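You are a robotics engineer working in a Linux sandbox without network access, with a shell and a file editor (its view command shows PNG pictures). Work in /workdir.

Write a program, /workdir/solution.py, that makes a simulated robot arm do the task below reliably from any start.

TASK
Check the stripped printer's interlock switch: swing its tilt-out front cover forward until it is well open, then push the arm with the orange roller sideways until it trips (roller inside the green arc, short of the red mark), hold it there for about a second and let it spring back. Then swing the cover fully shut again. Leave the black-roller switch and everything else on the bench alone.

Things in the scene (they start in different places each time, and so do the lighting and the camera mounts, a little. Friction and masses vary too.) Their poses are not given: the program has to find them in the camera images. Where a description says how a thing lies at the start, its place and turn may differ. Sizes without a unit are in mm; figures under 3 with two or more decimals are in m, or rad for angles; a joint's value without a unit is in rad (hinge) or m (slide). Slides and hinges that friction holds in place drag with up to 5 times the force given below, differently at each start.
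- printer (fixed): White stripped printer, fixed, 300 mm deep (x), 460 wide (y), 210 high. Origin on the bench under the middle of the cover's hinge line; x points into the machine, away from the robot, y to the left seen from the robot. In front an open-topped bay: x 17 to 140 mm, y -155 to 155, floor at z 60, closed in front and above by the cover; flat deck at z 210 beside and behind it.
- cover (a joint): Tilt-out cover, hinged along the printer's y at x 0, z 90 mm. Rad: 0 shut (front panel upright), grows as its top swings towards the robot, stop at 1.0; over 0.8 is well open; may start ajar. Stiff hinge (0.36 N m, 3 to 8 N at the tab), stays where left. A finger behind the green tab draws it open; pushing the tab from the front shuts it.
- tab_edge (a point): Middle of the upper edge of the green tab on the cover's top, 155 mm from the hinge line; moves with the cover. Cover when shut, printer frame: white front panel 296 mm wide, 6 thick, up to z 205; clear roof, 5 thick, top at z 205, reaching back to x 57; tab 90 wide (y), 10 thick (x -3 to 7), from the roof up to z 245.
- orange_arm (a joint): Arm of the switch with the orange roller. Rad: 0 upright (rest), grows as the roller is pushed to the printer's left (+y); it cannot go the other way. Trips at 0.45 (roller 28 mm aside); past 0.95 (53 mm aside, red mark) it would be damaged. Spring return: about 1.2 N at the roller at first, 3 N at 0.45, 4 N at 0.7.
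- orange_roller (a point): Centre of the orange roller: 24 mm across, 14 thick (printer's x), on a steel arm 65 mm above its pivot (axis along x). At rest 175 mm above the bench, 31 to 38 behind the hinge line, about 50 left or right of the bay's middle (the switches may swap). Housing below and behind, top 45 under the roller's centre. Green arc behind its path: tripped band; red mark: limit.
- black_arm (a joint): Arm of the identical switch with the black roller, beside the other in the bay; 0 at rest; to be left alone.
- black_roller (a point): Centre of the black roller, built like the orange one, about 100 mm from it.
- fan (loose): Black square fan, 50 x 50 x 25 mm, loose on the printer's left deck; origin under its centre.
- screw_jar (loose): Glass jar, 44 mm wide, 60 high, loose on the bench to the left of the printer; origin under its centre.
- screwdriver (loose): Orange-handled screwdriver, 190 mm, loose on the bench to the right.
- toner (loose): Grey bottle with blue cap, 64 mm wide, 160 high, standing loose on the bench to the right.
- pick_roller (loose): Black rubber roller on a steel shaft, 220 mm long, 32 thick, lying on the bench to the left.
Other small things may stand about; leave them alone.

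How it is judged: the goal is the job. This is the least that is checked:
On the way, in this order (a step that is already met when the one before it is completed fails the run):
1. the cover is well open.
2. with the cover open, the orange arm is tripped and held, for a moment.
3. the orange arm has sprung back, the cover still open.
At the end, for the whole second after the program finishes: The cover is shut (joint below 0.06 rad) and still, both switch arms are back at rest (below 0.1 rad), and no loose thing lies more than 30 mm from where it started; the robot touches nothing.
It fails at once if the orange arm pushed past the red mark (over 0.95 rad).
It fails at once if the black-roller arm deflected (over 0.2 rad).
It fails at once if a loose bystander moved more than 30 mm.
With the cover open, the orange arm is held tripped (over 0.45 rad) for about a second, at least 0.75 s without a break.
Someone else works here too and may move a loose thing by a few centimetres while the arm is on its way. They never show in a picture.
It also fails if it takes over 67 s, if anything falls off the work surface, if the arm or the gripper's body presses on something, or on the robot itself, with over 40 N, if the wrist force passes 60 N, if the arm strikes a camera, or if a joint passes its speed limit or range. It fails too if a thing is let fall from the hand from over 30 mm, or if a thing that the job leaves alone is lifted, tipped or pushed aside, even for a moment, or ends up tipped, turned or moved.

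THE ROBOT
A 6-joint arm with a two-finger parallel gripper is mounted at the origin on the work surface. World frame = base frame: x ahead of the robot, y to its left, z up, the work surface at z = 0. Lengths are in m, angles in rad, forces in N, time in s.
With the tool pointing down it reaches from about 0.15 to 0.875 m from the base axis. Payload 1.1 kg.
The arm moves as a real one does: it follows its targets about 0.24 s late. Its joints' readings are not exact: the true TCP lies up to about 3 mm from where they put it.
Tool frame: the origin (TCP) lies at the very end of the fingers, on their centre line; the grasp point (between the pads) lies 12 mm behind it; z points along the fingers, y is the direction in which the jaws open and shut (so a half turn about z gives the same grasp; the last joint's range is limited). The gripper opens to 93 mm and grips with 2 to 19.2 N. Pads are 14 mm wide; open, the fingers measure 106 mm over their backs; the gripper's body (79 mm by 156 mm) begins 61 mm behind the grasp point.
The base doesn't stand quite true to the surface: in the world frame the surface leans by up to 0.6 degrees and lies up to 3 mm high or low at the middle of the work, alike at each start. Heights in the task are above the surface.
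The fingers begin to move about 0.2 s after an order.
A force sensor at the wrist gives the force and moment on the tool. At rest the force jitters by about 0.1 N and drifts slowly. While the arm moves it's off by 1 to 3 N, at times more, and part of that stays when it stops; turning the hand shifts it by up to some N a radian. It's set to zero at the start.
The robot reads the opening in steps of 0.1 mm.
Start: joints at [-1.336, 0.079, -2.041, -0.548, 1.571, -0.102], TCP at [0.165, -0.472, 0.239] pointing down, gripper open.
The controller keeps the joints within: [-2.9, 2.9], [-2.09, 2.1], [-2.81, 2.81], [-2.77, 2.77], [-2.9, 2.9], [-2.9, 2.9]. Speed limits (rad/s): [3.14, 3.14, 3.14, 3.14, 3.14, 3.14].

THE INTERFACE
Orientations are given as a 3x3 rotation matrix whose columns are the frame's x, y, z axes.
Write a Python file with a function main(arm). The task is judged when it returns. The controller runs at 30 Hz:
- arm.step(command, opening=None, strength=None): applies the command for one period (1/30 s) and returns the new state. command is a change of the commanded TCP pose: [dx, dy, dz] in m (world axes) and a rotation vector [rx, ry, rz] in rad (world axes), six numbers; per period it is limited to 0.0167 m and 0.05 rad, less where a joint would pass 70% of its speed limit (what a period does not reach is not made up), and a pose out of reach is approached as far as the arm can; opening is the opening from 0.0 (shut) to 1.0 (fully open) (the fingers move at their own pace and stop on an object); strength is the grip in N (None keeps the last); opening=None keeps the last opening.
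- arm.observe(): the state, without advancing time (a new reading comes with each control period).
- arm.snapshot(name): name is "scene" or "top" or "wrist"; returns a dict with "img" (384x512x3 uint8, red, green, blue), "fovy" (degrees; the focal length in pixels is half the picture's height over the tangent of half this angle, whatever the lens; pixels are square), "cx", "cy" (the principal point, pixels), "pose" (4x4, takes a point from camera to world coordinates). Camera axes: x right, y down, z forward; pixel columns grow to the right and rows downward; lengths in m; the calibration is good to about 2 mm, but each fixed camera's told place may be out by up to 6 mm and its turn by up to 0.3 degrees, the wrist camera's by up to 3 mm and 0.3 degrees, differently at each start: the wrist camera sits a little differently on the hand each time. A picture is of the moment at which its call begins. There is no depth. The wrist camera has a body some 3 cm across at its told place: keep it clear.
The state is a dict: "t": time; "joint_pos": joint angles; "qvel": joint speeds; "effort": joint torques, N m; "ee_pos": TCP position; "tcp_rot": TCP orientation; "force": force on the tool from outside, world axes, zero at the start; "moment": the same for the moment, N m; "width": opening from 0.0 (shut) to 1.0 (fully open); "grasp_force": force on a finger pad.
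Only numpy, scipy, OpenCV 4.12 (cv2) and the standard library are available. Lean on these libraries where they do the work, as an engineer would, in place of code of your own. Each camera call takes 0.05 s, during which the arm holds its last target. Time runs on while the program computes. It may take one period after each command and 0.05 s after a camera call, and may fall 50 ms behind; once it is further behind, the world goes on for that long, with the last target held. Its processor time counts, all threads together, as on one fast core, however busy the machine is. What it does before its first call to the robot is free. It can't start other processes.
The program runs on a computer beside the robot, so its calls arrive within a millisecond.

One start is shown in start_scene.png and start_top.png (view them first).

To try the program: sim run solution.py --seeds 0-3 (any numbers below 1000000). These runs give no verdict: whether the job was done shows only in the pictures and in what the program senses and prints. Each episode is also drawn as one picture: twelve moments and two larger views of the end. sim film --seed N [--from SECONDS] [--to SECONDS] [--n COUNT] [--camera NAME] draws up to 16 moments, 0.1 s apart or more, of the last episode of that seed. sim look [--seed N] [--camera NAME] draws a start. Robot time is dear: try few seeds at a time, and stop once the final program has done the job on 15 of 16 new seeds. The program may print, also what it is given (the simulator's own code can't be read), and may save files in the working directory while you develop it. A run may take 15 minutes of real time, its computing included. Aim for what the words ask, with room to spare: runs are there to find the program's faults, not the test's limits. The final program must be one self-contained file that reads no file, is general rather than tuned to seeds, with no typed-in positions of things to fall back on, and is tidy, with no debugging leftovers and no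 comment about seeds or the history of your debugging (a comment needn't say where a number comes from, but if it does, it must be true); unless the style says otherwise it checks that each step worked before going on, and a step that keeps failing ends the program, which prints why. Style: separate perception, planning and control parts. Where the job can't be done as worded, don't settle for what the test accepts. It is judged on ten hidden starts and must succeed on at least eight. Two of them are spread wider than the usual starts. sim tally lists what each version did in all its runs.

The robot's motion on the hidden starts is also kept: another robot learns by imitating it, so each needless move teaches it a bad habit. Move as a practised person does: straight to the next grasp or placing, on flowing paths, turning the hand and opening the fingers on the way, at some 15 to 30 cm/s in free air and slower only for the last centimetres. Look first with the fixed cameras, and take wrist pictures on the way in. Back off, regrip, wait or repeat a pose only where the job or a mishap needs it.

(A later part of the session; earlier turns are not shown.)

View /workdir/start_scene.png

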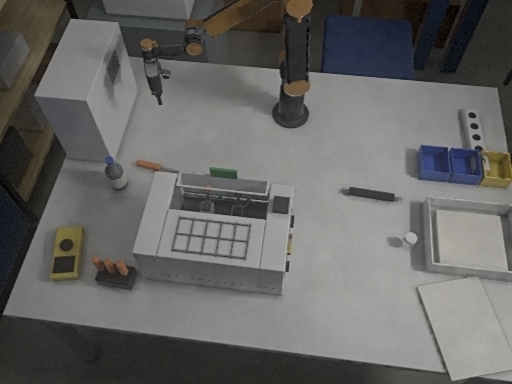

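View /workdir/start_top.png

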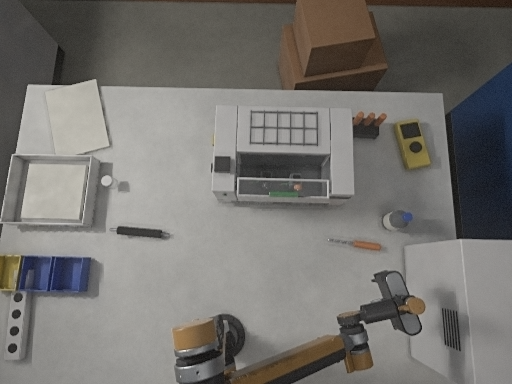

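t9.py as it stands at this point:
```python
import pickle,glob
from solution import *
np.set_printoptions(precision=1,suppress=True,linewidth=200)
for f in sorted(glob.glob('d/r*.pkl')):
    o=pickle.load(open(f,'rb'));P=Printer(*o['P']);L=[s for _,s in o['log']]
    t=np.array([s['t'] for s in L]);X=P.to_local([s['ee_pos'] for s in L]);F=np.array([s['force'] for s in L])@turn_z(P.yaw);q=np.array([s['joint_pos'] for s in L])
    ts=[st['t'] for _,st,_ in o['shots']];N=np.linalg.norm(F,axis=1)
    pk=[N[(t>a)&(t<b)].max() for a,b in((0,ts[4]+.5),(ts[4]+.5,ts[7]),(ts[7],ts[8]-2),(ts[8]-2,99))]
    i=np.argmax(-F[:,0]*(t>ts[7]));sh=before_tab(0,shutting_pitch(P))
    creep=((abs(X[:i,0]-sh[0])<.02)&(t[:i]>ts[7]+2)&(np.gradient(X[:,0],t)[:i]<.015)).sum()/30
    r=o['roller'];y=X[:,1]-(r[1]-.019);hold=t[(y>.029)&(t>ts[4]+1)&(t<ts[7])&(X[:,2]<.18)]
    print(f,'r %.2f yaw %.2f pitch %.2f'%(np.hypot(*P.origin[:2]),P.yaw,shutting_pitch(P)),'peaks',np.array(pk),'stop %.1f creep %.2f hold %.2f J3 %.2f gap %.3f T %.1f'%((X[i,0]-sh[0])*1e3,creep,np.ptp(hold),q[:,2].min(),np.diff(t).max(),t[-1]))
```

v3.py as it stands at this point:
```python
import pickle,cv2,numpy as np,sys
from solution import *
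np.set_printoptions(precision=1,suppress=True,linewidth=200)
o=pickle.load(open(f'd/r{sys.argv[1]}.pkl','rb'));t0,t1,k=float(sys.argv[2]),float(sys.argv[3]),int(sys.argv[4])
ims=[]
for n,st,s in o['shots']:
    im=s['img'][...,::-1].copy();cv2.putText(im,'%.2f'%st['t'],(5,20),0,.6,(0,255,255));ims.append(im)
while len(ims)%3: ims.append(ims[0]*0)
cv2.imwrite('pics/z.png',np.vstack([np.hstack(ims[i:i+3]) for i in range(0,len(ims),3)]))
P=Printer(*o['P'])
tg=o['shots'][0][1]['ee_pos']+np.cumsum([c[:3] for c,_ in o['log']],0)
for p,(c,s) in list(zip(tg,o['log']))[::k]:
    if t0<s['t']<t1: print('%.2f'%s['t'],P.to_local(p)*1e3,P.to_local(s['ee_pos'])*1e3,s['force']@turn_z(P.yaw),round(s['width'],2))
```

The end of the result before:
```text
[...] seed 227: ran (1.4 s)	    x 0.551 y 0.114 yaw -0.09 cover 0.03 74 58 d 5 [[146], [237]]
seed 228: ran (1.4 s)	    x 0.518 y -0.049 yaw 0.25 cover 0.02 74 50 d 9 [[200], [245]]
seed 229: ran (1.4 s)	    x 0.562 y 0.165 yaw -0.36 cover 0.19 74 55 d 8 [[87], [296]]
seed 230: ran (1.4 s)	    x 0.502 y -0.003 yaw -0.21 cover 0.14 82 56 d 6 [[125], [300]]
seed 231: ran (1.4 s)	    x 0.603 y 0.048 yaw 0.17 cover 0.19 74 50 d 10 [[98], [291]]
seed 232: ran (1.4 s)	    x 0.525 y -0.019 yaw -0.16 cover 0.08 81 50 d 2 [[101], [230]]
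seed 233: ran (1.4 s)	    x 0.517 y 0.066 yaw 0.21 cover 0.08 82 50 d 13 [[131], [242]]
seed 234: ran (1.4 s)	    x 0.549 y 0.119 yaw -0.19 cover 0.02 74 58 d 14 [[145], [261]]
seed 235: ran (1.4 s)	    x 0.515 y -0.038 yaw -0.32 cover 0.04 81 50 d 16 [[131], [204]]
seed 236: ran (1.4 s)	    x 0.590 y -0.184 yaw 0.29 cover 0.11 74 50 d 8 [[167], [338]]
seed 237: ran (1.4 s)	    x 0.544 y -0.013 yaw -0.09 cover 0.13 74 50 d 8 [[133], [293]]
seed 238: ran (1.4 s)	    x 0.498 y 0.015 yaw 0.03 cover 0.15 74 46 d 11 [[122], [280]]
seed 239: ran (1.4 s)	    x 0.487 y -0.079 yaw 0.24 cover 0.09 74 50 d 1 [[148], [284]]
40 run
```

```bash
cd /workdir; sed -n '/= planning/,$p' solution.py; awk 'length>110' solution.py | wc -l
```

```bash
cd /workdir; mv d/r*.pkl old; cat solution.py tail.py > dev.py; sim run dev.py --seeds 202,225,229,236 | grep -v drawn; python3 t9.py
cat solution.py - tail.py > inj.py <<'E'
_c={}
def _once(name,bad):
    good=globals()[name]
    def f(*a,**k):
        _c[name]=_c.get(name,0)+1
        return bad(good,_c[name],*a,**k)
    globals()[name]=f
_once('opening_route',lambda g,n,c: g(c)[:-3] if n<=2 else g(c))
_once('tripping_route',lambda g,n,h,r: g(h,r+(-.022,0,0)) if n==1 else g(h,r+(0,-.012,0)))
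_once('shutting_route',lambda g,n,c,p: g(c,p)[:-4] if n==1 else g(c,p))
E
sim run inj.py --seeds 214
```

```text
# ============================================================================= planning
# A route is a list of (fingertip point in the printer frame, speed on the way there,
# distance over which its corner is rounded).

PERIOD = 1 / 30
ACCELERATION = 0.8
TRAVEL, NEAR, WORK, TOUCH, CREEP = 0.27, 0.16, 0.11, 0.065, 0.009
COVER_OPEN, SWITCH_HELD = 0.935, 0.73
OVER_TAB, OVER_ROOF = 0.300, 0.245
RUN_UP = 0.13                          # cover angle by which the finger starts short of the tab
CREEP_FROM, CREEP_PAST = 0.04, 0.016   # the stop is felt for from this angle, this far past shut


def timed_path(printer, start, route):
    """World points one period apart along a route, from rest to rest."""
    points = np.vstack([start, printer.to_world([w[0] for w in route])])
    legs = np.diff(points, axis=0)
    lengths = np.linalg.norm(legs, axis=1) + 1e-9
    dense, limit = [points[:1]], [[0.0]]
    for i, (_, speed, rounding) in enumerate(route):
        here, corner = dense[-1][-1], points[i + 1]
        cut = min(rounding, np.linalg.norm(corner - here), 0.6 * lengths[i + 1]) if i + 1 < len(route) else 0
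        entry = corner - cut * legs[i] / lengths[i]
        dense.append(np.linspace(here, entry, int(np.linalg.norm(entry - here) / 0.001) + 3)[1:])
        limit.append(np.full(len(dense[-1]), speed))
        if cut > 0:
            leave = corner + cut * legs[i + 1] / lengths[i + 1]
            u = np.linspace(0, 1, int(cut / 0.0005) + 3)[1:, None]
            dense.append((1 - u) ** 2 * entry + 2 * u * (1 - u) * corner + u ** 2 * leave)
            limit.append(np.linspace(speed, route[i + 1][1], len(u)))
    dense, limit = np.vstack(dense), np.concatenate(limit)
    distinct = np.r_[True, np.linalg.norm(np.diff(dense, axis=0), axis=1) > 1e-6]
    dense, limit = dense[distinct], limit[distinct]
    if len(dense) < 3:
        return points[[0, -1]]

    s = np.r_[0, np.cumsum(np.linalg.norm(np.diff(dense, axis=0), axis=1))]
    bend = np.linalg.norm(np.gradient(np.gradient(dense, s, axis=0), s, axis=0), axis=1)
    squared = np.minimum(limit ** 2, ACCELERATION / (bend + 1e-6))
    squared[-1] = 0.0
    gain = 2 * ACCELERATION * s
    squared = np.minimum.accumulate(squared - gain) + gain
    squared = np.minimum.accumulate((squared + gain)[::-1])[::-1] - gain
    speed = np.sqrt(np.maximum(squared, 1e-8))
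    t = np.r_[0, np.cumsum(2 * np.diff(s) / (speed[1:] + speed[:-1]))]
    ticks = np.linspace(0, t[-1], int(np.ceil(t[-1] / PERIOD)) + 1)
    return np.column_stack([np.interp(ticks, t, dense[:, k]) for k in range(3)])


def hand_rotation(printer, lean=0.0, pitch=0.0):
    """Fingers down, jaws along the hinge, wrist camera over the bay. A lean raises the
    left end of the gripper's body; a pitch points the fingers into the printer."""
    return Rotation.from_euler("ZYX", [printer.yaw, -pitch, np.pi + lean])


def shutting_pitch(printer):
    """An upright finger pushes the open tab almost straight at the hinge, so it is pitched;
    less so near the base, where the elbow is already tightly folded."""
    reach = np.linalg.norm(printer.to_world(on_cover((0, 0, TAB_TOP), 1.0))[:2])
    return float(np.interp(reach, (0.33, 0.42), (0.1, 0.45)))


def raised(point, z):
    return np.array([point[0], point[1], max(z, point[2])])


def behind_tab(angle, gap=0.0):
    """Fingertip whose front edge is at the tab's back face."""
    return on_cover((TAB_BACK + gap, 0, TAB_TOP - 0.016), angle) + (FINGER_HALF, 0, 0)


def before_tab(angle, pitch):
    """Pitched fingertip at the tab's front. It reaches further under the tab the more open
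    the cover is, so in shutting it slides outwards: friction then lifts the tab, where
    sliding inwards would wedge it against the hinge."""
    slope = min(angle, pitch)
    depth = 0.015 + 0.036 * (angle - slope)
    return (on_cover((TAB_FRONT, 0, TAB_TOP), angle) + depth * np.array([np.sin(slope), 0, -np.cos(slope)])
            - FINGER_HALF * np.array([np.cos(pitch), 0, np.sin(pitch)]))


def beside_roller(rest, angle, gap=0.0):
    """Fingertip at the roller's right side, just below its centre and clear of the green arc."""
    return roller_at(rest, angle) - (0.002, ROLLER_RADIUS + FINGER_HALF + gap, 0.009 * (1 - angle))


def opening_route(cover):
    """Down behind the tab and round with it."""
    entry = behind_tab(cover, gap=0.017)
    arc = np.linspace(min(cover + 0.05, COVER_OPEN - 0.02), COVER_OPEN, 9)
    return ([(raised(entry, OVER_TAB), TRAVEL, 0.045), (entry, NEAR, 0.012)]
            + [(behind_tab(a), WORK, 0.008) for a in arc])


def roller_arc(rest, start, end, speed=TOUCH):
    return [(beside_roller(rest, a), speed, 0.005) for a in np.linspace(start, end, 4)[1:]]


def tripping_route(here, rest):
    """Over the roof, down beside the roller and round with it."""
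    entry = beside_roller(rest, 0.0, gap=0.013)
    return [(raised(here + (0.022, 0, 0), OVER_ROOF), NEAR, 0.035), (raised(entry, OVER_ROOF), TRAVEL, 0.045),
            (entry, NEAR, 0.010)] + roller_arc(rest, 0.0, SWITCH_HELD)


def release_route(rest):
    """Back with the roller until it is at rest, and up out of the bay."""
    clear = beside_roller(rest, 0.0, gap=0.008)
    return roller_arc(rest, SWITCH_HELD, 0.1, WORK) + [(clear, WORK, 0.010), (raised(clear, OVER_ROOF), NEAR, 0.04)]


def to_tab_front_route(cover, pitch):
    """Over the tab and down in front of it, along the finger's own line."""
    entry = before_tab(cover + RUN_UP, pitch)
    rise = on_cover((TAB_BACK, 0, TAB_TOP), cover)[2] + 0.04 - entry[2]
    return [(entry + rise * np.array([-np.tan(pitch), 0, 1]), TRAVEL, 0.045), (entry, NEAR, 0.0)]


def shutting_route(cover, pitch):
    """Gently on to the tab, round with it, and slowly on to find the stop."""
    arc = np.linspace(max(cover + RUN_UP, 2 * CREEP_FROM), CREEP_FROM, 13)[1:]
    route = [(before_tab(a, pitch), TOUCH if a > cover - 0.1 else WORK, 0.006) for a in arc[:-1]]
    return route + [(before_tab(CREEP_FROM, pitch), TOUCH, 0.0),
                    (before_tab(0.0, pitch) + (CREEP_PAST, 0, 0), CREEP, 0.0)]


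def leaving_route(here):
    """Off the tab, to where the wrist camera sees it."""
    return [(here + (-0.02, 0, 0), NEAR, 0.012), (here + (-0.04, 0, 0.025), NEAR, 0.0)]


# ============================================================================== control

def ease(progress):
    return (1 - np.cos(np.pi * min(1.0, progress))) / 2


class Hand:
    """Streams the shut gripper along timed paths while watching the wrist force."""

    MAX_MOVE, MAX_TURN, MAX_FORCE = 0.016, 0.048, 30.0
    BLEND = 0.35

    def __init__(self, arm):
        self.arm = arm
        self.state = arm.observe()
        self.target = np.array(self.state["ee_pos"])
        self.rotation = Rotation.from_matrix(self.state["tcp_rot"])
        self.speed = 0.0
        self.turn_to(self.rotation)

    @property
    def tip(self):
        return self.state["ee_pos"]

    @property
    def now(self):
        return self.arm.observe()["t"]

    def look(self, camera="wrist"):
        return View(self.arm.snapshot(camera))

    def turn_to(self, rotation):
        """Begin a smooth turn that goes on during the moves that follow."""
        whole = (rotation * self.rotation.inv()).as_rotvec()
        self.turn = self.rotation, whole, self.now, 0.7 + 0.75 * np.linalg.norm(whole)

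    def step(self, point):
        first, whole, began, duration = self.turn
        share = ease((self.now - began) / duration)
        turn = (Rotation.from_rotvec(share * whole) * first * self.rotation.inv()).as_rotvec()
        turn *= self.MAX_TURN / max(self.MAX_TURN, np.linalg.norm(turn))
        move = point - self.target
        move *= self.MAX_MOVE / max(self.MAX_MOVE, np.linalg.norm(move))
        before = self.state
        self.state = self.arm.step(np.r_[move, turn], opening=0.0)
        self.target = self.target + move
        self.rotation = Rotation.from_rotvec(turn) * self.rotation
        self.speed = np.linalg.norm(self.tip - before["ee_pos"]) / max(PERIOD, self.state["t"] - before["t"])

    def follow(self, path, until=None, join=False, guarded=True):
        """Follow a path. Returns True as soon as until() holds, False at the path's end.
        With join, the path is entered at its nearest point and the difference blended away."""
        first = int(np.linalg.norm(path - self.target, axis=1).argmin()) if join else 0
        offset = self.target - path[first]
        for count, point in enumerate(path[first + 1:], 1):
            self.step(point + offset * (1 - ease(count * PERIOD / self.BLEND)))
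            if guarded and np.linalg.norm(self.state["force"]) > self.MAX_FORCE:
                raise Mishap("the finger ran into something")
            if until is not None and until():
                return True
        return False

    def recoil(self, offset):
        """Pull the target back at once: against a hard stop the force grows within a period."""
        point = self.tip + offset
        for _ in range(2):
            self.step(point)

    def hold(self, seconds):
        for _ in range(round(seconds / PERIOD)):
            self.step(self.target)

    def catch_up(self):
        """Let the lagging arm reach its target."""
        for _ in range(15):
            self.step(self.target)
            if self.speed < 0.015:
                return


class StopSensor:
    """Tells the cover's stop from its hinge friction by the rise in pushing force."""

    RISE, MOST_FRICTION = 3.5, 13.0

    def __init__(self, hand, printer, pitch):
        self.hand, self.printer, self.shut = hand, printer, before_tab(0.0, pitch)
        self.pushes = []

    def __call__(self):
        self.pushes.append(-self.hand.state["force"] @ turn_z(self.printer.yaw)[:, 0])
        if (self.printer.to_local(self.hand.tip) - self.shut)[0] < -0.008:
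            return False
        # A cover that was all but shut gives no run over which to feel its friction.
        friction = np.median(self.pushes[-10:]) if self.printer.cover > 0.25 else self.MOST_FRICTION
        return self.pushes[-1] > friction + self.RISE


# ================================================================================== job

class Job:
    TRIES = 3

    def __init__(self, arm):
        self.hand = Hand(arm)
        self.printer = None
        self.roller = None
        self.onward = None  # a path that one step began and the next carries on

    def run(self):
        for step in (self.locate, self.open_cover, self.trip_switch, self.release_switch, self.shut_cover):
            for attempt in range(1, self.TRIES + 1):
                try:
                    step(retry=attempt > 1)
                    break
                except Mishap as mishap:
                    print(f"{step.__name__}, try {attempt}: {mishap}")
                    self.back_off()
            else:
                raise Failure(f"{step.__name__} failed {self.TRIES} times")

    def here(self):
        return self.printer.to_local(self.hand.tip)

    def plan(self, route):
        return timed_path(self.printer, self.hand.target, route)

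    def back_off(self):
        """Unload the finger and lift it clear of the printer."""
        self.onward = None
        if self.printer is None:
            return
        force = self.hand.state["force"]
        self.hand.recoil(0.012 * force / max(5.0, np.linalg.norm(force)))
        free = self.printer.to_local(self.hand.target)
        self.hand.follow(self.plan([(raised(free, OVER_TAB), NEAR, 0.0)]), guarded=False)
        self.hand.catch_up()

    def see_cover(self):
        angle = measure_cover(self.hand.look(), self.printer)
        if angle is None:
            raise Mishap("the wrist camera does not show the tab")
        self.printer = replace(self.printer, cover=angle)
        return angle

    def see_switch(self, expected):
        angle = measure_switch(self.hand.look(), self.printer, self.roller, expected)
        if angle is None:
            raise Mishap("the wrist camera does not show the orange roller")
        return angle

    def go_and_look(self, x):
        """After a mishap: stand over the printer's middle line for a clear wrist view."""
        self.hand.turn_to(hand_rotation(self.printer))
        self.hand.follow(self.plan([(raised(self.here(), OVER_TAB), NEAR, 0.03), ((x, 0.0, OVER_TAB), NEAR, 0.0)]))
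        self.hand.catch_up()

    def locate(self, retry):
        self.printer = find_printer(self.hand.look("top"), self.hand.look("scene"))

    def open_cover(self, retry):
        hand = self.hand
        if retry:
            self.go_and_look(-0.06)
            self.see_cover()
        hand.turn_to(hand_rotation(self.printer))
        start, route = hand.target, opening_route(self.printer.cover)
        path = self.plan(route)
        for distance in (0.09, 0.05):
            hand.follow(path, join=True, until=lambda: np.linalg.norm(self.here() - route[0][0]) < distance)
            refined = refine_printer(hand.look(), self.printer)
            if refined is not None:
                break
        else:
            raise Mishap("the tab is not where the fixed cameras put it")
        self.printer = refined
        path = timed_path(refined, start, opening_route(refined.cover))

        # Half way round, the roof has uncovered the roller and the camera is right above it.
        half_way = behind_tab(0.42)
        if hand.follow(path, join=True, until=lambda: np.all((self.here() < half_way + (0, 0, 0.01))[[0, 2]])):
            self.roller = find_roller(hand.look(), self.printer)
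            hand.follow(path, join=True)
        hand.catch_up()
        angle = self.see_cover()
        if angle < 0.84:
            raise Mishap(f"the cover opened only to {angle:.2f} rad")
        print(f"cover open at {angle:.2f} rad")

    def trip_switch(self, retry):
        hand = self.hand
        if retry or self.roller is None:
            self.go_and_look(0.0)
            self.roller = find_roller(hand.look(), self.printer)
            if self.roller is None:
                raise Mishap("the wrist camera does not show the orange roller")
        if self.roller[1] > 0:  # on this side the gripper's body comes near the fan
            hand.turn_to(hand_rotation(self.printer, lean=0.15))
        hand.follow(self.plan(tripping_route(self.here(), self.roller)))

        aim = SWITCH_HELD
        for _ in range(self.TRIES):
            hand.catch_up()
            angle = self.see_switch(aim)
            if 0.55 < angle < 0.85:
                break
            if angle < 0.25:
                raise Mishap("the finger missed the roller")
            corrected = aim + np.clip(0.68 - angle, -0.2, 0.2)
            hand.follow(self.plan(roller_arc(self.roller, aim, corrected)))
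            aim = corrected
        else:
            raise Mishap(f"the roller is not well inside the green arc ({angle:.2f} rad)")
        hand.hold(0.3)
        angle = self.see_switch(aim)
        if angle < 0.5:
            raise Mishap("the roller slipped while it was held")
        print(f"switch held at {angle:.2f} rad")

    def release_switch(self, retry):
        """Let the switch spring back, and check it on the way to the tab's front."""
        if retry:
            self.go_and_look(0.0)
        else:
            route = to_tab_front_route(self.printer.cover, shutting_pitch(self.printer))
            self.onward = self.plan(release_route(self.roller) + route)
            self.hand.follow(self.onward, until=lambda: self.here()[2] > ROLLER_Z + 0.015)
        angle = self.see_switch(0.0)
        if angle > 0.1:
            raise Mishap(f"the switch has not sprung back ({angle:.2f} rad)")
        print(f"switch back at {angle:.2f} rad")

    def shut_cover(self, retry):
        hand, pitch = self.hand, shutting_pitch(self.printer)
        if self.onward is None:
            self.go_and_look(-0.04)
            self.onward = self.plan(to_tab_front_route(self.see_cover(), pitch))
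        hand.turn_to(hand_rotation(self.printer, pitch=pitch))
        hand.follow(self.onward, join=True)
        stopped = hand.follow(self.plan(shutting_route(self.printer.cover, pitch)),
                              until=StopSensor(hand, self.printer, pitch))
        hand.recoil(turn_z(self.printer.yaw) @ (-0.004, 0, 0))
        hand.follow(self.plan(leaving_route(self.here())), guarded=False)
        hand.catch_up()
        angle = self.see_cover()
        if angle > (0.05 if stopped else 0.01):
            raise Mishap(f"the cover is still open by {angle:.2f} rad")
        print(f"cover shut at {angle:.2f} rad" + (", against its stop" if stopped else ""))


def main(arm):
    try:
        Job(arm).run()
    except Failure as failure:
        print(f"stopped: {failure}")
3
```

```text
seed 202: ran (15.65 s)
  peaks (forces smoothed over 0.04 s; joint_speed as a share of its limit): {'wrist_N': 16.71, 'joint_speed': 0.29}
  printed:
    cover open at 0.90 rad
    switch held at 0.72 rad
    switch back at 0.01 rad
    cover shut at 0.00 rad, against its stop
    id 70154 [0.479 0.037 0.   ] -0.23 roller [ 0.0318 -0.0479  0.175 ]
seed 225: ran (15.62 s)
  peaks (forces smoothed over 0.04 s; joint_speed as a share of its limit): {'wrist_N': 16.46, 'joint_speed': 0.26}
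  printed:
    cover open at 0.90 rad
    switch held at 0.66 rad
    switch back at -0.02 rad
    cover shut at -0.01 rad, against its stop
    id 74255 [ 0.535 -0.012  0.001] -0.62 roller [0.0354 0.0571 0.175 ]
seed 229: ran (15.65 s)
  peaks (forces smoothed over 0.04 s; joint_speed as a share of its limit): {'wrist_N': 14.2, 'joint_speed': 0.26}
  printed:
    cover open at 0.92 rad
    switch held at 0.65 rad
    switch back at -0.01 rad
    cover shut at 0.00 rad, against its stop
    id 66149 [0.557 0.167 0.   ] -0.35 roller [0.0327 0.0487 0.175 ]
seed 236: ran (14.78 s)
  peaks (forces smoothed over 0.04 s; joint_speed as a share of its limit): {'wrist_N': 16.0, 'joint_speed': 0.3}
  printed:
    cover open at 0.87 rad
    switch held at 0.67 rad
    switch back at -0.01 rad
    cover shut at 0.01 rad, against its stop
    id 24850 [ 0.583 -0.184  0.002] 0.29 roller [0.0313 0.0534 0.175 ]
4 run
d/r24850.pkl r 0.61 yaw 0.29 pitch 0.45 peaks [11.5  8.7 11.4 16.5] stop 0.7 creep 0.53 hold 1.13 J3 -2.32 gap 0.083 T 13.4
d/r66149.pkl r 0.58 yaw -0.35 pitch 0.45 peaks [ 9.7  5.2 10.7 14.4] stop 1.1 creep 0.50 hold 1.13 J3 -2.39 gap 0.083 T 14.3
d/r70154.pkl r 0.48 yaw -0.23 pitch 0.21 peaks [10.5  4.9  9.9 17.6] stop 2.7 creep 0.80 hold 1.13 J3 -2.67 gap 0.083 T 14.3
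d/r74255.pkl r 0.54 yaw -0.62 pitch 0.45 peaks [12.1  5.7 12.4 16.8] stop 3.0 creep 0.77 hold 1.13 J3 -2.52 gap 0.083 T 14.3
seed 214: ran (28.63 s)
  peaks (forces smoothed over 0.04 s; joint_speed as a share of its limit): {'wrist_N': 16.69, 'joint_speed': 0.36}
  printed:
    open_cover, try 1: the cover opened only to 0.56 rad
    cover open at 0.88 rad
    trip_switch, try 1: the finger missed the roller
    switch held at 0.85 rad
    switch back at 0.01 rad
    shut_cover, try 1: the cover is still open by 0.35 rad
    cover shut at -0.00 rad, against its stop
    id 01489 [0.489 0.095 0.004] 0.18 roller [ 0.0318 -0.0492  0.175 ]
seed 214 drawn, picture: /workdir/pics/film_81_214.png
1 run
```

```bash
cd /workdir; python3 - <<'E'
s=open('solution.py').read()
def rep(a,b):
    global s
    assert s.count(a)==1,a
    s=s.replace(a,b)
def between(a,b,new):
    global s
    i=s.index(a);j=s.index(b,i);s=s[:i]+new+s[j:]
between("PERIOD = 1 / 30","def timed_path",'''PERIOD = 1 / 30
ACCELERATION = 0.8                                                  # m/s^2
TRAVEL, NEAR, WORK, TOUCH, CREEP = 0.27, 0.16, 0.11, 0.065, 0.009   # m/s
OVER_TAB, OVER_ROOF = 0.300, 0.245     # fingertip heights that clear the shut and the open cover
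COVER_OPEN, SWITCH_HELD = 0.94, 0.73   # aims; the arm yields a little short of them under load
SWITCH_FURTHEST = 0.85                 # no correction aims nearer the red mark than this
RUN_UP = 0.13                          # cover angle by which the finger starts short of the tab
CREEP_FROM, CREEP_PAST = 0.04, 0.016   # the stop is felt for from this angle to this far past shut


''')
rep('''        cut = min(rounding, np.linalg.norm(corner - here), 0.6 * lengths[i + 1]) if i + 1 < len(route) else 0
''','''        room = 0.6 * lengths[i + 1] if i + 1 < len(route) else 0.0
        cut = min(rounding, room, np.linalg.norm(corner - here))
''')
rep('''    s = np.r_[0, np.cumsum''','''    # The fastest speed profile within the speed limits and the allowed acceleration.
    s = np.r_[0, np.cumsum''')
between("def roller_arc","def to_tab_front_route",'''def roller_arc(rest, start, end):
    return [(beside_roller(rest, a), TOUCH, 0.005) for a in np.linspace(start, end, 4)[1:]]


def tripping_route(here, rest):
    """Over the roof, down beside the roller and round with it."""
    entry = beside_roller(rest, 0.0, gap=0.013)
    return [(raised(here + (0.022, 0, 0), OVER_ROOF), NEAR, 0.035),
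            (raised(entry, OVER_ROOF), TRAVEL, 0.045),
            (entry, NEAR, 0.010)] + roller_arc(rest, 0.0, SWITCH_HELD)


def release_route(rest):
    """Back with the roller until it is at rest, and up out of the bay."""
    clear = beside_roller(rest, 0.0, gap=0.008)
    return [(beside_roller(rest, 0.2), WORK, 0.008), (clear, WORK, 0.010),
            (raised(clear, OVER_ROOF), NEAR, 0.04)]


''')
rep('''        self.hand.follow(self.plan([(raised(self.here(), OVER_TAB), NEAR, 0.03), ((x, 0.0, OVER_TAB), NEAR, 0.0)]))
''','''        route = [(raised(self.here(), OVER_TAB), NEAR, 0.03), ((x, 0.0, OVER_TAB), NEAR, 0.0)]
        self.hand.follow(self.plan(route))
''')
rep('''class Job:
''','''class Job:
    """The steps in order. Each checks its result and raises Mishap to be tried again."""

''')
between("    def open_cover","        hand.catch_up()\n        angle = self.see_cover()\n        if angle < 0.84",'''    def approach_tab(self):
        """Set off for the tab and look at it on the way. Returns the corrected opening path."""
        hand = self.hand
        hand.turn_to(hand_rotation(self.printer))
        start, route = hand.target, opening_route(self.printer.cover)
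        path, over_tab = self.plan(route), route[0][0]
        for distance in (0.09, 0.05):
            hand.follow(path, join=True, until=lambda: np.linalg.norm(self.here() - over_tab) < distance)
            refined = refine_printer(hand.look(), self.printer)
            if refined is not None:
                self.printer = refined
                return timed_path(refined, start, opening_route(refined.cover))
        raise Mishap("the tab is not where the fixed cameras put it")

    def half_open(self):
        """Here the roof has uncovered the roller and the wrist camera is right above it."""
        x, _, z = self.here() - behind_tab(0.42)
        return x < 0 and z < 0.01

    def open_cover(self, retry):
        hand = self.hand
        if retry:
            self.go_and_look(-0.06)
            self.see_cover()
        path = self.approach_tab()
        if hand.follow(path, join=True, until=self.half_open):
            self.roller = find_roller(hand.look(), self.printer)
            hand.follow(path, join=True)
''')
rep("if angle < 0.84:","if angle < 0.83:")
rep("corrected = aim + np.clip(0.68 - angle, -0.2, 0.2)","corrected = min(aim + 0.68 - angle, SWITCH_FURTHEST)")
rep("hand.follow(self.plan(leaving_route(self.here())), guarded=False)","hand.follow(self.plan(leaving_route(self.here())), guarded=False)")
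open('solution.py','w').write(s)
E
awk 'length>110' solution.py; python3 -m pyflakes solution.py 2>&1 | head; sim run solution.py --seeds 1000-1015 | grep -v -e printed | sed 's/(forces smoothed.*limit)//' | tr -d '\n' | sed 's/seed /\nseed /g; s/  */ /g'
```

```text

seed 1000: ran (15.05 s) peaks : {'wrist_N': 16.63, 'joint_speed': 0.3} cover open at 0.89 rad switch held at 0.69 rad switch back at 0.02 rad cover shut at 0.01 rad, against its stop
seed 1001: ran (15.35 s) peaks : {'wrist_N': 13.67, 'joint_speed': 0.34} cover open at 0.93 rad switch held at 0.66 rad switch back at 0.02 rad cover shut at -0.01 rad, against its stop
seed 1002: ran (15.02 s) peaks : {'wrist_N': 16.49, 'joint_speed': 0.3} cover open at 0.89 rad switch held at 0.69 rad switch back at -0.00 rad cover shut at 0.00 rad, against its stop
seed 1003: ran (15.22 s) peaks : {'wrist_N': 12.09, 'joint_speed': 0.36} cover open at 0.93 rad switch held at 0.69 rad switch back at 0.02 rad cover shut at 0.00 rad, against its stop
seed 1004: ran (15.18 s) peaks : {'wrist_N': 11.37, 'joint_speed': 0.37} cover open at 0.91 rad switch held at 0.69 rad switch back at -0.01 rad cover shut at -0.00 rad, against its stop
seed 1005: ran (14.68 s) peaks : {'wrist_N': 16.76, 'joint_speed': 0.31} cover open at 0.87 rad switch held at 0.68 rad switch back at 0.03 rad cover shut at 0.00 rad, against its stop
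seed 1006: ran (15.35 s) peaks : {'wrist_N': 15.9, 'joint_speed': 0.35} cover open at 0.89 rad switch held at 0.71 rad switch back at 0.01 rad cover shut at -0.01 rad, against its stop
seed 1007: ran (15.25 s) peaks : {'wrist_N': 17.11, 'joint_speed': 0.31} cover open at 0.88 rad switch held at 0.71 rad switch back at -0.00 rad cover shut at -0.00 rad, against its stop
seed 1008: ran (15.38 s) peaks : {'wrist_N': 16.41, 'joint_speed': 0.29} cover open at 0.87 rad switch held at 0.71 rad switch back at -0.02 rad cover shut at -0.01 rad, against its stop
seed 1009: ran (15.28 s) peaks : {'wrist_N': 17.27, 'joint_speed': 0.29} cover open at 0.90 rad switch held at 0.72 rad switch back at -0.00 rad cover shut at 0.01 rad, against its stop
seed 1010: ran (15.18 s) peaks : {'wrist_N': 16.07, 'joint_speed': 0.29} cover open at 0.89 rad switch held at 0.68 rad switch back at 0.01 rad cover shut at -0.00 rad, against its stop
seed 1011: ran (14.95 s) peaks : {'wrist_N': 16.96, 'joint_speed': 0.31} cover open at 0.90 rad switch held at 0.71 rad switch back at 0.00 rad cover shut at -0.00 rad, against its stop
seed 1012: ran (8.27 s) peaks : {'wrist_N': 41.27, 'joint_speed': 0.2} open_cover, try 1: the finger ran into something open_cover, try 2: the wrist camera does not show the tab open_cover, try 3: the wrist camera does not show the tab stopped: open_cover failed 3 times
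seed 1013: ran (15.72 s) peaks : {'wrist_N': 15.59, 'joint_speed': 0.32} cover open at 0.89 rad switch held at 0.73 rad switch back at 0.03 rad cover shut at -0.01 rad, against its stop
seed 1014: ran (15.32 s) peaks : {'wrist_N': 13.22, 'joint_speed': 0.27} cover open at 0.90 rad switch held at 0.69 rad switch back at -0.00 rad cover shut at -0.00 rad, against its stop
seed 1015: ran (15.32 s) peaks : {'wrist_N': 15.1, 'joint_speed': 0.31} cover open at 0.92 rad switch held at 0.64 rad switch back at 0.03 rad cover shut at 0.00 rad, against its stop
seed 1000 drawn, picture: /workdir/pics/film_97_1000.png
seed 1001 drawn, picture: /workdir/pics/film_97_1001.png
seed 1002 drawn, picture: /workdir/pics/film_97_1002.png
seed 1003 drawn, picture: /workdir/pics/film_97_1003.png
seed 1004 drawn, picture: /workdir/pics/film_97_1004.png
seed 1005 drawn, picture: /workdir/pics/film_97_1005.png
seed 1006 drawn, picture: /workdir/pics/film_97_1006.png
seed 1007 drawn, picture: /workdir/pics/film_97_1007.png
seed 1008 drawn, picture: /workdir/pics/film_97_1008.png
seed 1009 drawn, picture: /workdir/pics/film_97_1009.png
seed 1010 drawn, picture: /workdir/pics/film_97_1010.png
seed 1011 drawn, picture: /workdir/pics/film_97_1011.png
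seed 1012 drawn, picture: /workdir/pics/film_97_1012.png
seed 1013 drawn, picture: /workdir/pics/film_97_1013.png
seed 1014 drawn, picture: /workdir/pics/film_97_1014.png
seed 1015 drawn, picture: /workdir/pics/film_97_1015.png16 run
```

View /workdir/pics/film_97_1012.png

```bash
cd /workdir; sim film --seed 1012 --from 2 --to 5 --n 16 --camera wrist; sim tally | tail -4
```

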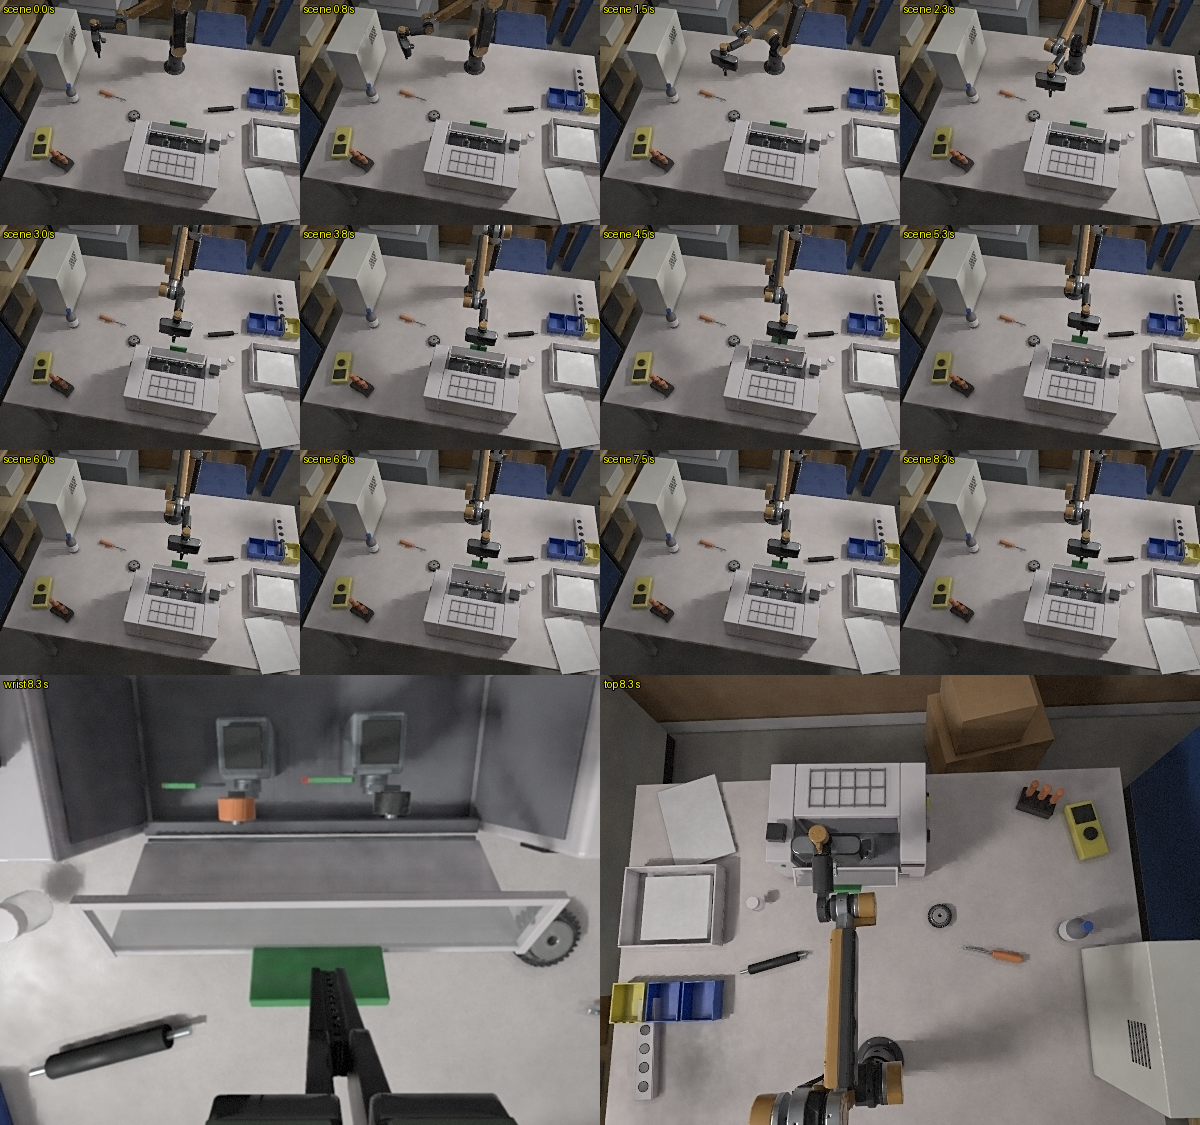

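```text
picture: /workdir/pics/part_0_1012.png
version 8, per.py: 40 runs, on seeds 200-239; peak wrist force 0 N, highest fall 0 mm, largest shift of a thing to be left alone 0 mm
version 9, dev.py: 4 runs, on seeds 202,225,229,236; peak wrist force 17 N, highest fall 0 mm, largest shift of a thing to be left alone 0 mm
version 10, inj.py: 1 runs, on seeds 214; peak wrist force 17 N, highest fall 0 mm, largest shift of a thing to be left alone 0 mm
version 11, solution.py as it stands: 16 runs, on seeds 1000-1015; peak wrist force 41 N, highest fall 0 mm, largest shift of a thing to be left alone 0 mm
```

View /workdir/pics/part_0_1012.png

```bash
cd /workdir; mv d/r*.pkl old; cat solution.py tail.py > dev.py; sim run dev.py --seeds 1012; f=$(basename d/r*.pkl .pkl); python3 v3.py ${f#r} 2.6 5.2 2
```

View /workdir/pics/z.png

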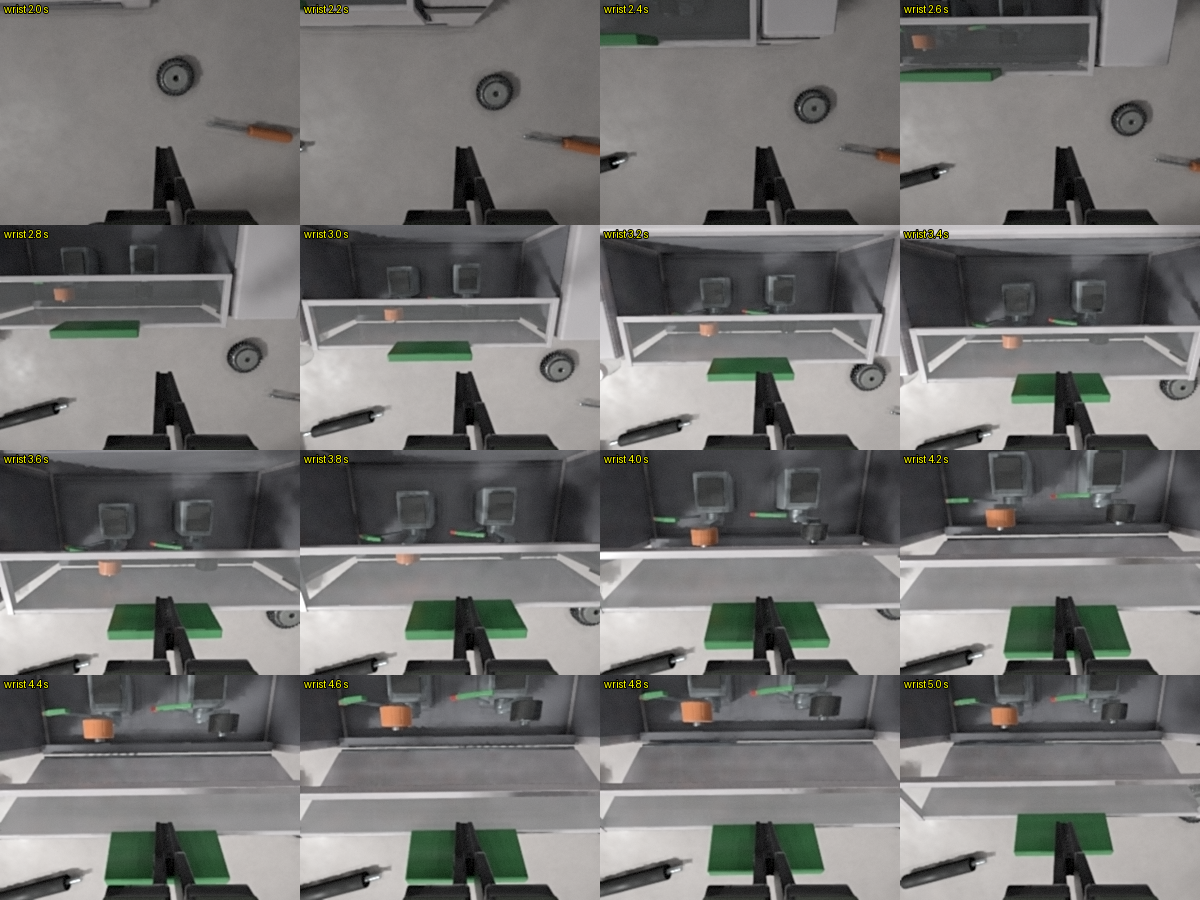

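```text
seed 1012: ran (8.27 s)
  peaks (forces smoothed over 0.04 s; joint_speed as a share of its limit): {'wrist_N': 41.27, 'joint_speed': 0.2}
  printed:
    open_cover, try 1: the finger ran into something
    open_cover, try 2: the wrist camera does not show the tab
    open_cover, try 3: the wrist camera does not show the tab
    stopped open_cover failed 3 times
    id 08834 [ 0.616  0.071 -0.   ] -0.03 roller None
seed 1012 drawn, picture: /workdir/pics/film_98_1012.png
1 run
2.67 [-43.4 -48.3 295. ] [-81.8 -98.7 291.6] [-0.7  0.6 -0. ] 0.0
2.73 [-32.8 -34.7 296.5] [-70.9 -84.6 293.3] [ 0.2 -0.3  0.3] 0.0
2.80 [-24.3 -23.7 295.9] [-60.1 -70.5 295. ] [-0.4 -0.2  0.3] 0.0
2.92 [-17.8 -15.1 292.5] [-42.5 -47.5 296.9] [-0.5  0.2 -0.4] 0.0
2.98 [-13.   -8.5 286.7] [-35.  -37.2 296.9] [-1.2  0.1 -0. ] 0.0
3.05 [ -9.6  -3.6 278. ] [-28.3 -28.4 296. ] [-0.5  0.6  0.6] 0.0
3.12 [ -7.8  -0.7 266.6] [-22.5 -20.7 292.9] [1.3 0.9 0.8] 0.0
3.18 [ -7.4  -0.  255.7] [-17.3 -14.2 287.3] [0.8 1.6 0.6] 0.0
3.25 [ -7.4  -0.  245.1] [-13.5  -9.2 279.4] [-0.5  0.3 -0.3] 0.0
3.32 [ -8.2  -0.  236.5] [-10.3  -5.7 270.9] [ 0.  -0.4  0.7] 0.0
3.38 [-11.8  -0.  230.8] [ -8.8  -3.6 261.2] [ 0.2  0.  -0.2] 0.0
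3.45 [-18.3  -0.  227.4] [ -8.6  -2.4 251.8] [-0.1  0.  -0.4] 0.0
3.52 [-25.4  -0.  225.4] [-10.   -1.7 243.6] [ 0.6 -0.  -0.6] 0.0
3.58 [-32.4  -0.  223.4] [-13.2  -1.3 237. ] [0.2 0.4 0.3] 0.0
3.65 [-39.3  -0.  221.1] [-18.   -1.1 231.3] [ 0.2  1.  -0.2] 0.0
3.72 [-46.2  -0.  218.5] [-23.   -1.  228.2] [ 3.4 -0.2  3.3] 0.0
3.78 [-52.8  -0.  215.5] [-27.5  -0.9 227.5] [3.2 0.1 4.2] 0.0
3.85 [-59.4  -0.  212.2] [-33.6  -0.9 225.4] [ 3.7 -0.3  4.4] 0.0
3.92 [-65.7  -0.  208.6] [-40.2  -0.8 222.7] [3.5 0.2 4.3] 0.0
4.03 [-71.8  -0.  204.6] [-51.6  -0.8 217.2] [ 2.  -0.2  4.8] 0.0
4.10 [-77.7  -0.  200.3] [-57.3  -0.8 214.2] [2.  0.3 5.2] 0.0
4.17 [-83.4  -0.  195.7] [-62.8  -0.7 210.9] [2.1 0.4 4.7] 0.0
4.23 [-88.8  -0.  190.8] [-68.4  -0.7 207.1] [-0.7 -0.2  8.7] 0.0
4.30 [-94.   -0.  185.6] [-72.1  -0.7 205.8] [-0.9 -0.8 15.5] 0.0
4.37 [-98.5  -0.  180.6] [-75.7  -0.7 204.4] [-4.5 -1.5 24.4] 0.0
4.43 [-100.7   -0.   178.1] [-79.1  -0.7 203. ] [-8.1 -1.7 33.1] 0.0
4.50 [-86.1  -1.  206.5] [-82.1  -0.7 201.6] [-13.4  -2.7  42.1] 0.0
4.57 [-86.1  -1.  208.3] [-84.9  -0.7 200.7] [-9.2 -1.6 28.7] 0.0
4.63 [-86.1  -1.  213.4] [-87.8  -0.7 200.1] [-2.2 -0.4 13.1] 0.0
4.70 [-86.1  -1.  221.9] [-89.5  -0.7 200.2] [ 0.2  0.5 -0.3] 0.0
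4.77 [-86.1  -1.  232.4] [-90.2  -0.8 202.6] [-0.5 -0.3 -1.5] 0.0
4.83 [-86.1  -1.  242.8] [-89.4  -0.7 209. ] [ 0.4 -0.4 -1. ] 0.0
4.90 [-86.1  -1.  253.3] [-88.5  -0.6 217.4] [ 0.1 -0.9 -0.3] 0.0
4.97 [-86.1  -1.  263.7] [-88.   -0.7 226.6] [-0.3 -0.3  0.8] 0.0
5.03 [-86.1  -1.  274.2] [-87.6  -0.7 236.3] [-0.4  0.3  0.4] 0.0
5.10 [-86.1  -1.  284.6] [-87.4  -0.7 246.3] [-0.4  0.2 -0.2] 0.0
5.17 [-86.1  -1.  293.2] [-87.2  -0.7 256.5] [-0.   1.2  0.9] 0.0
```

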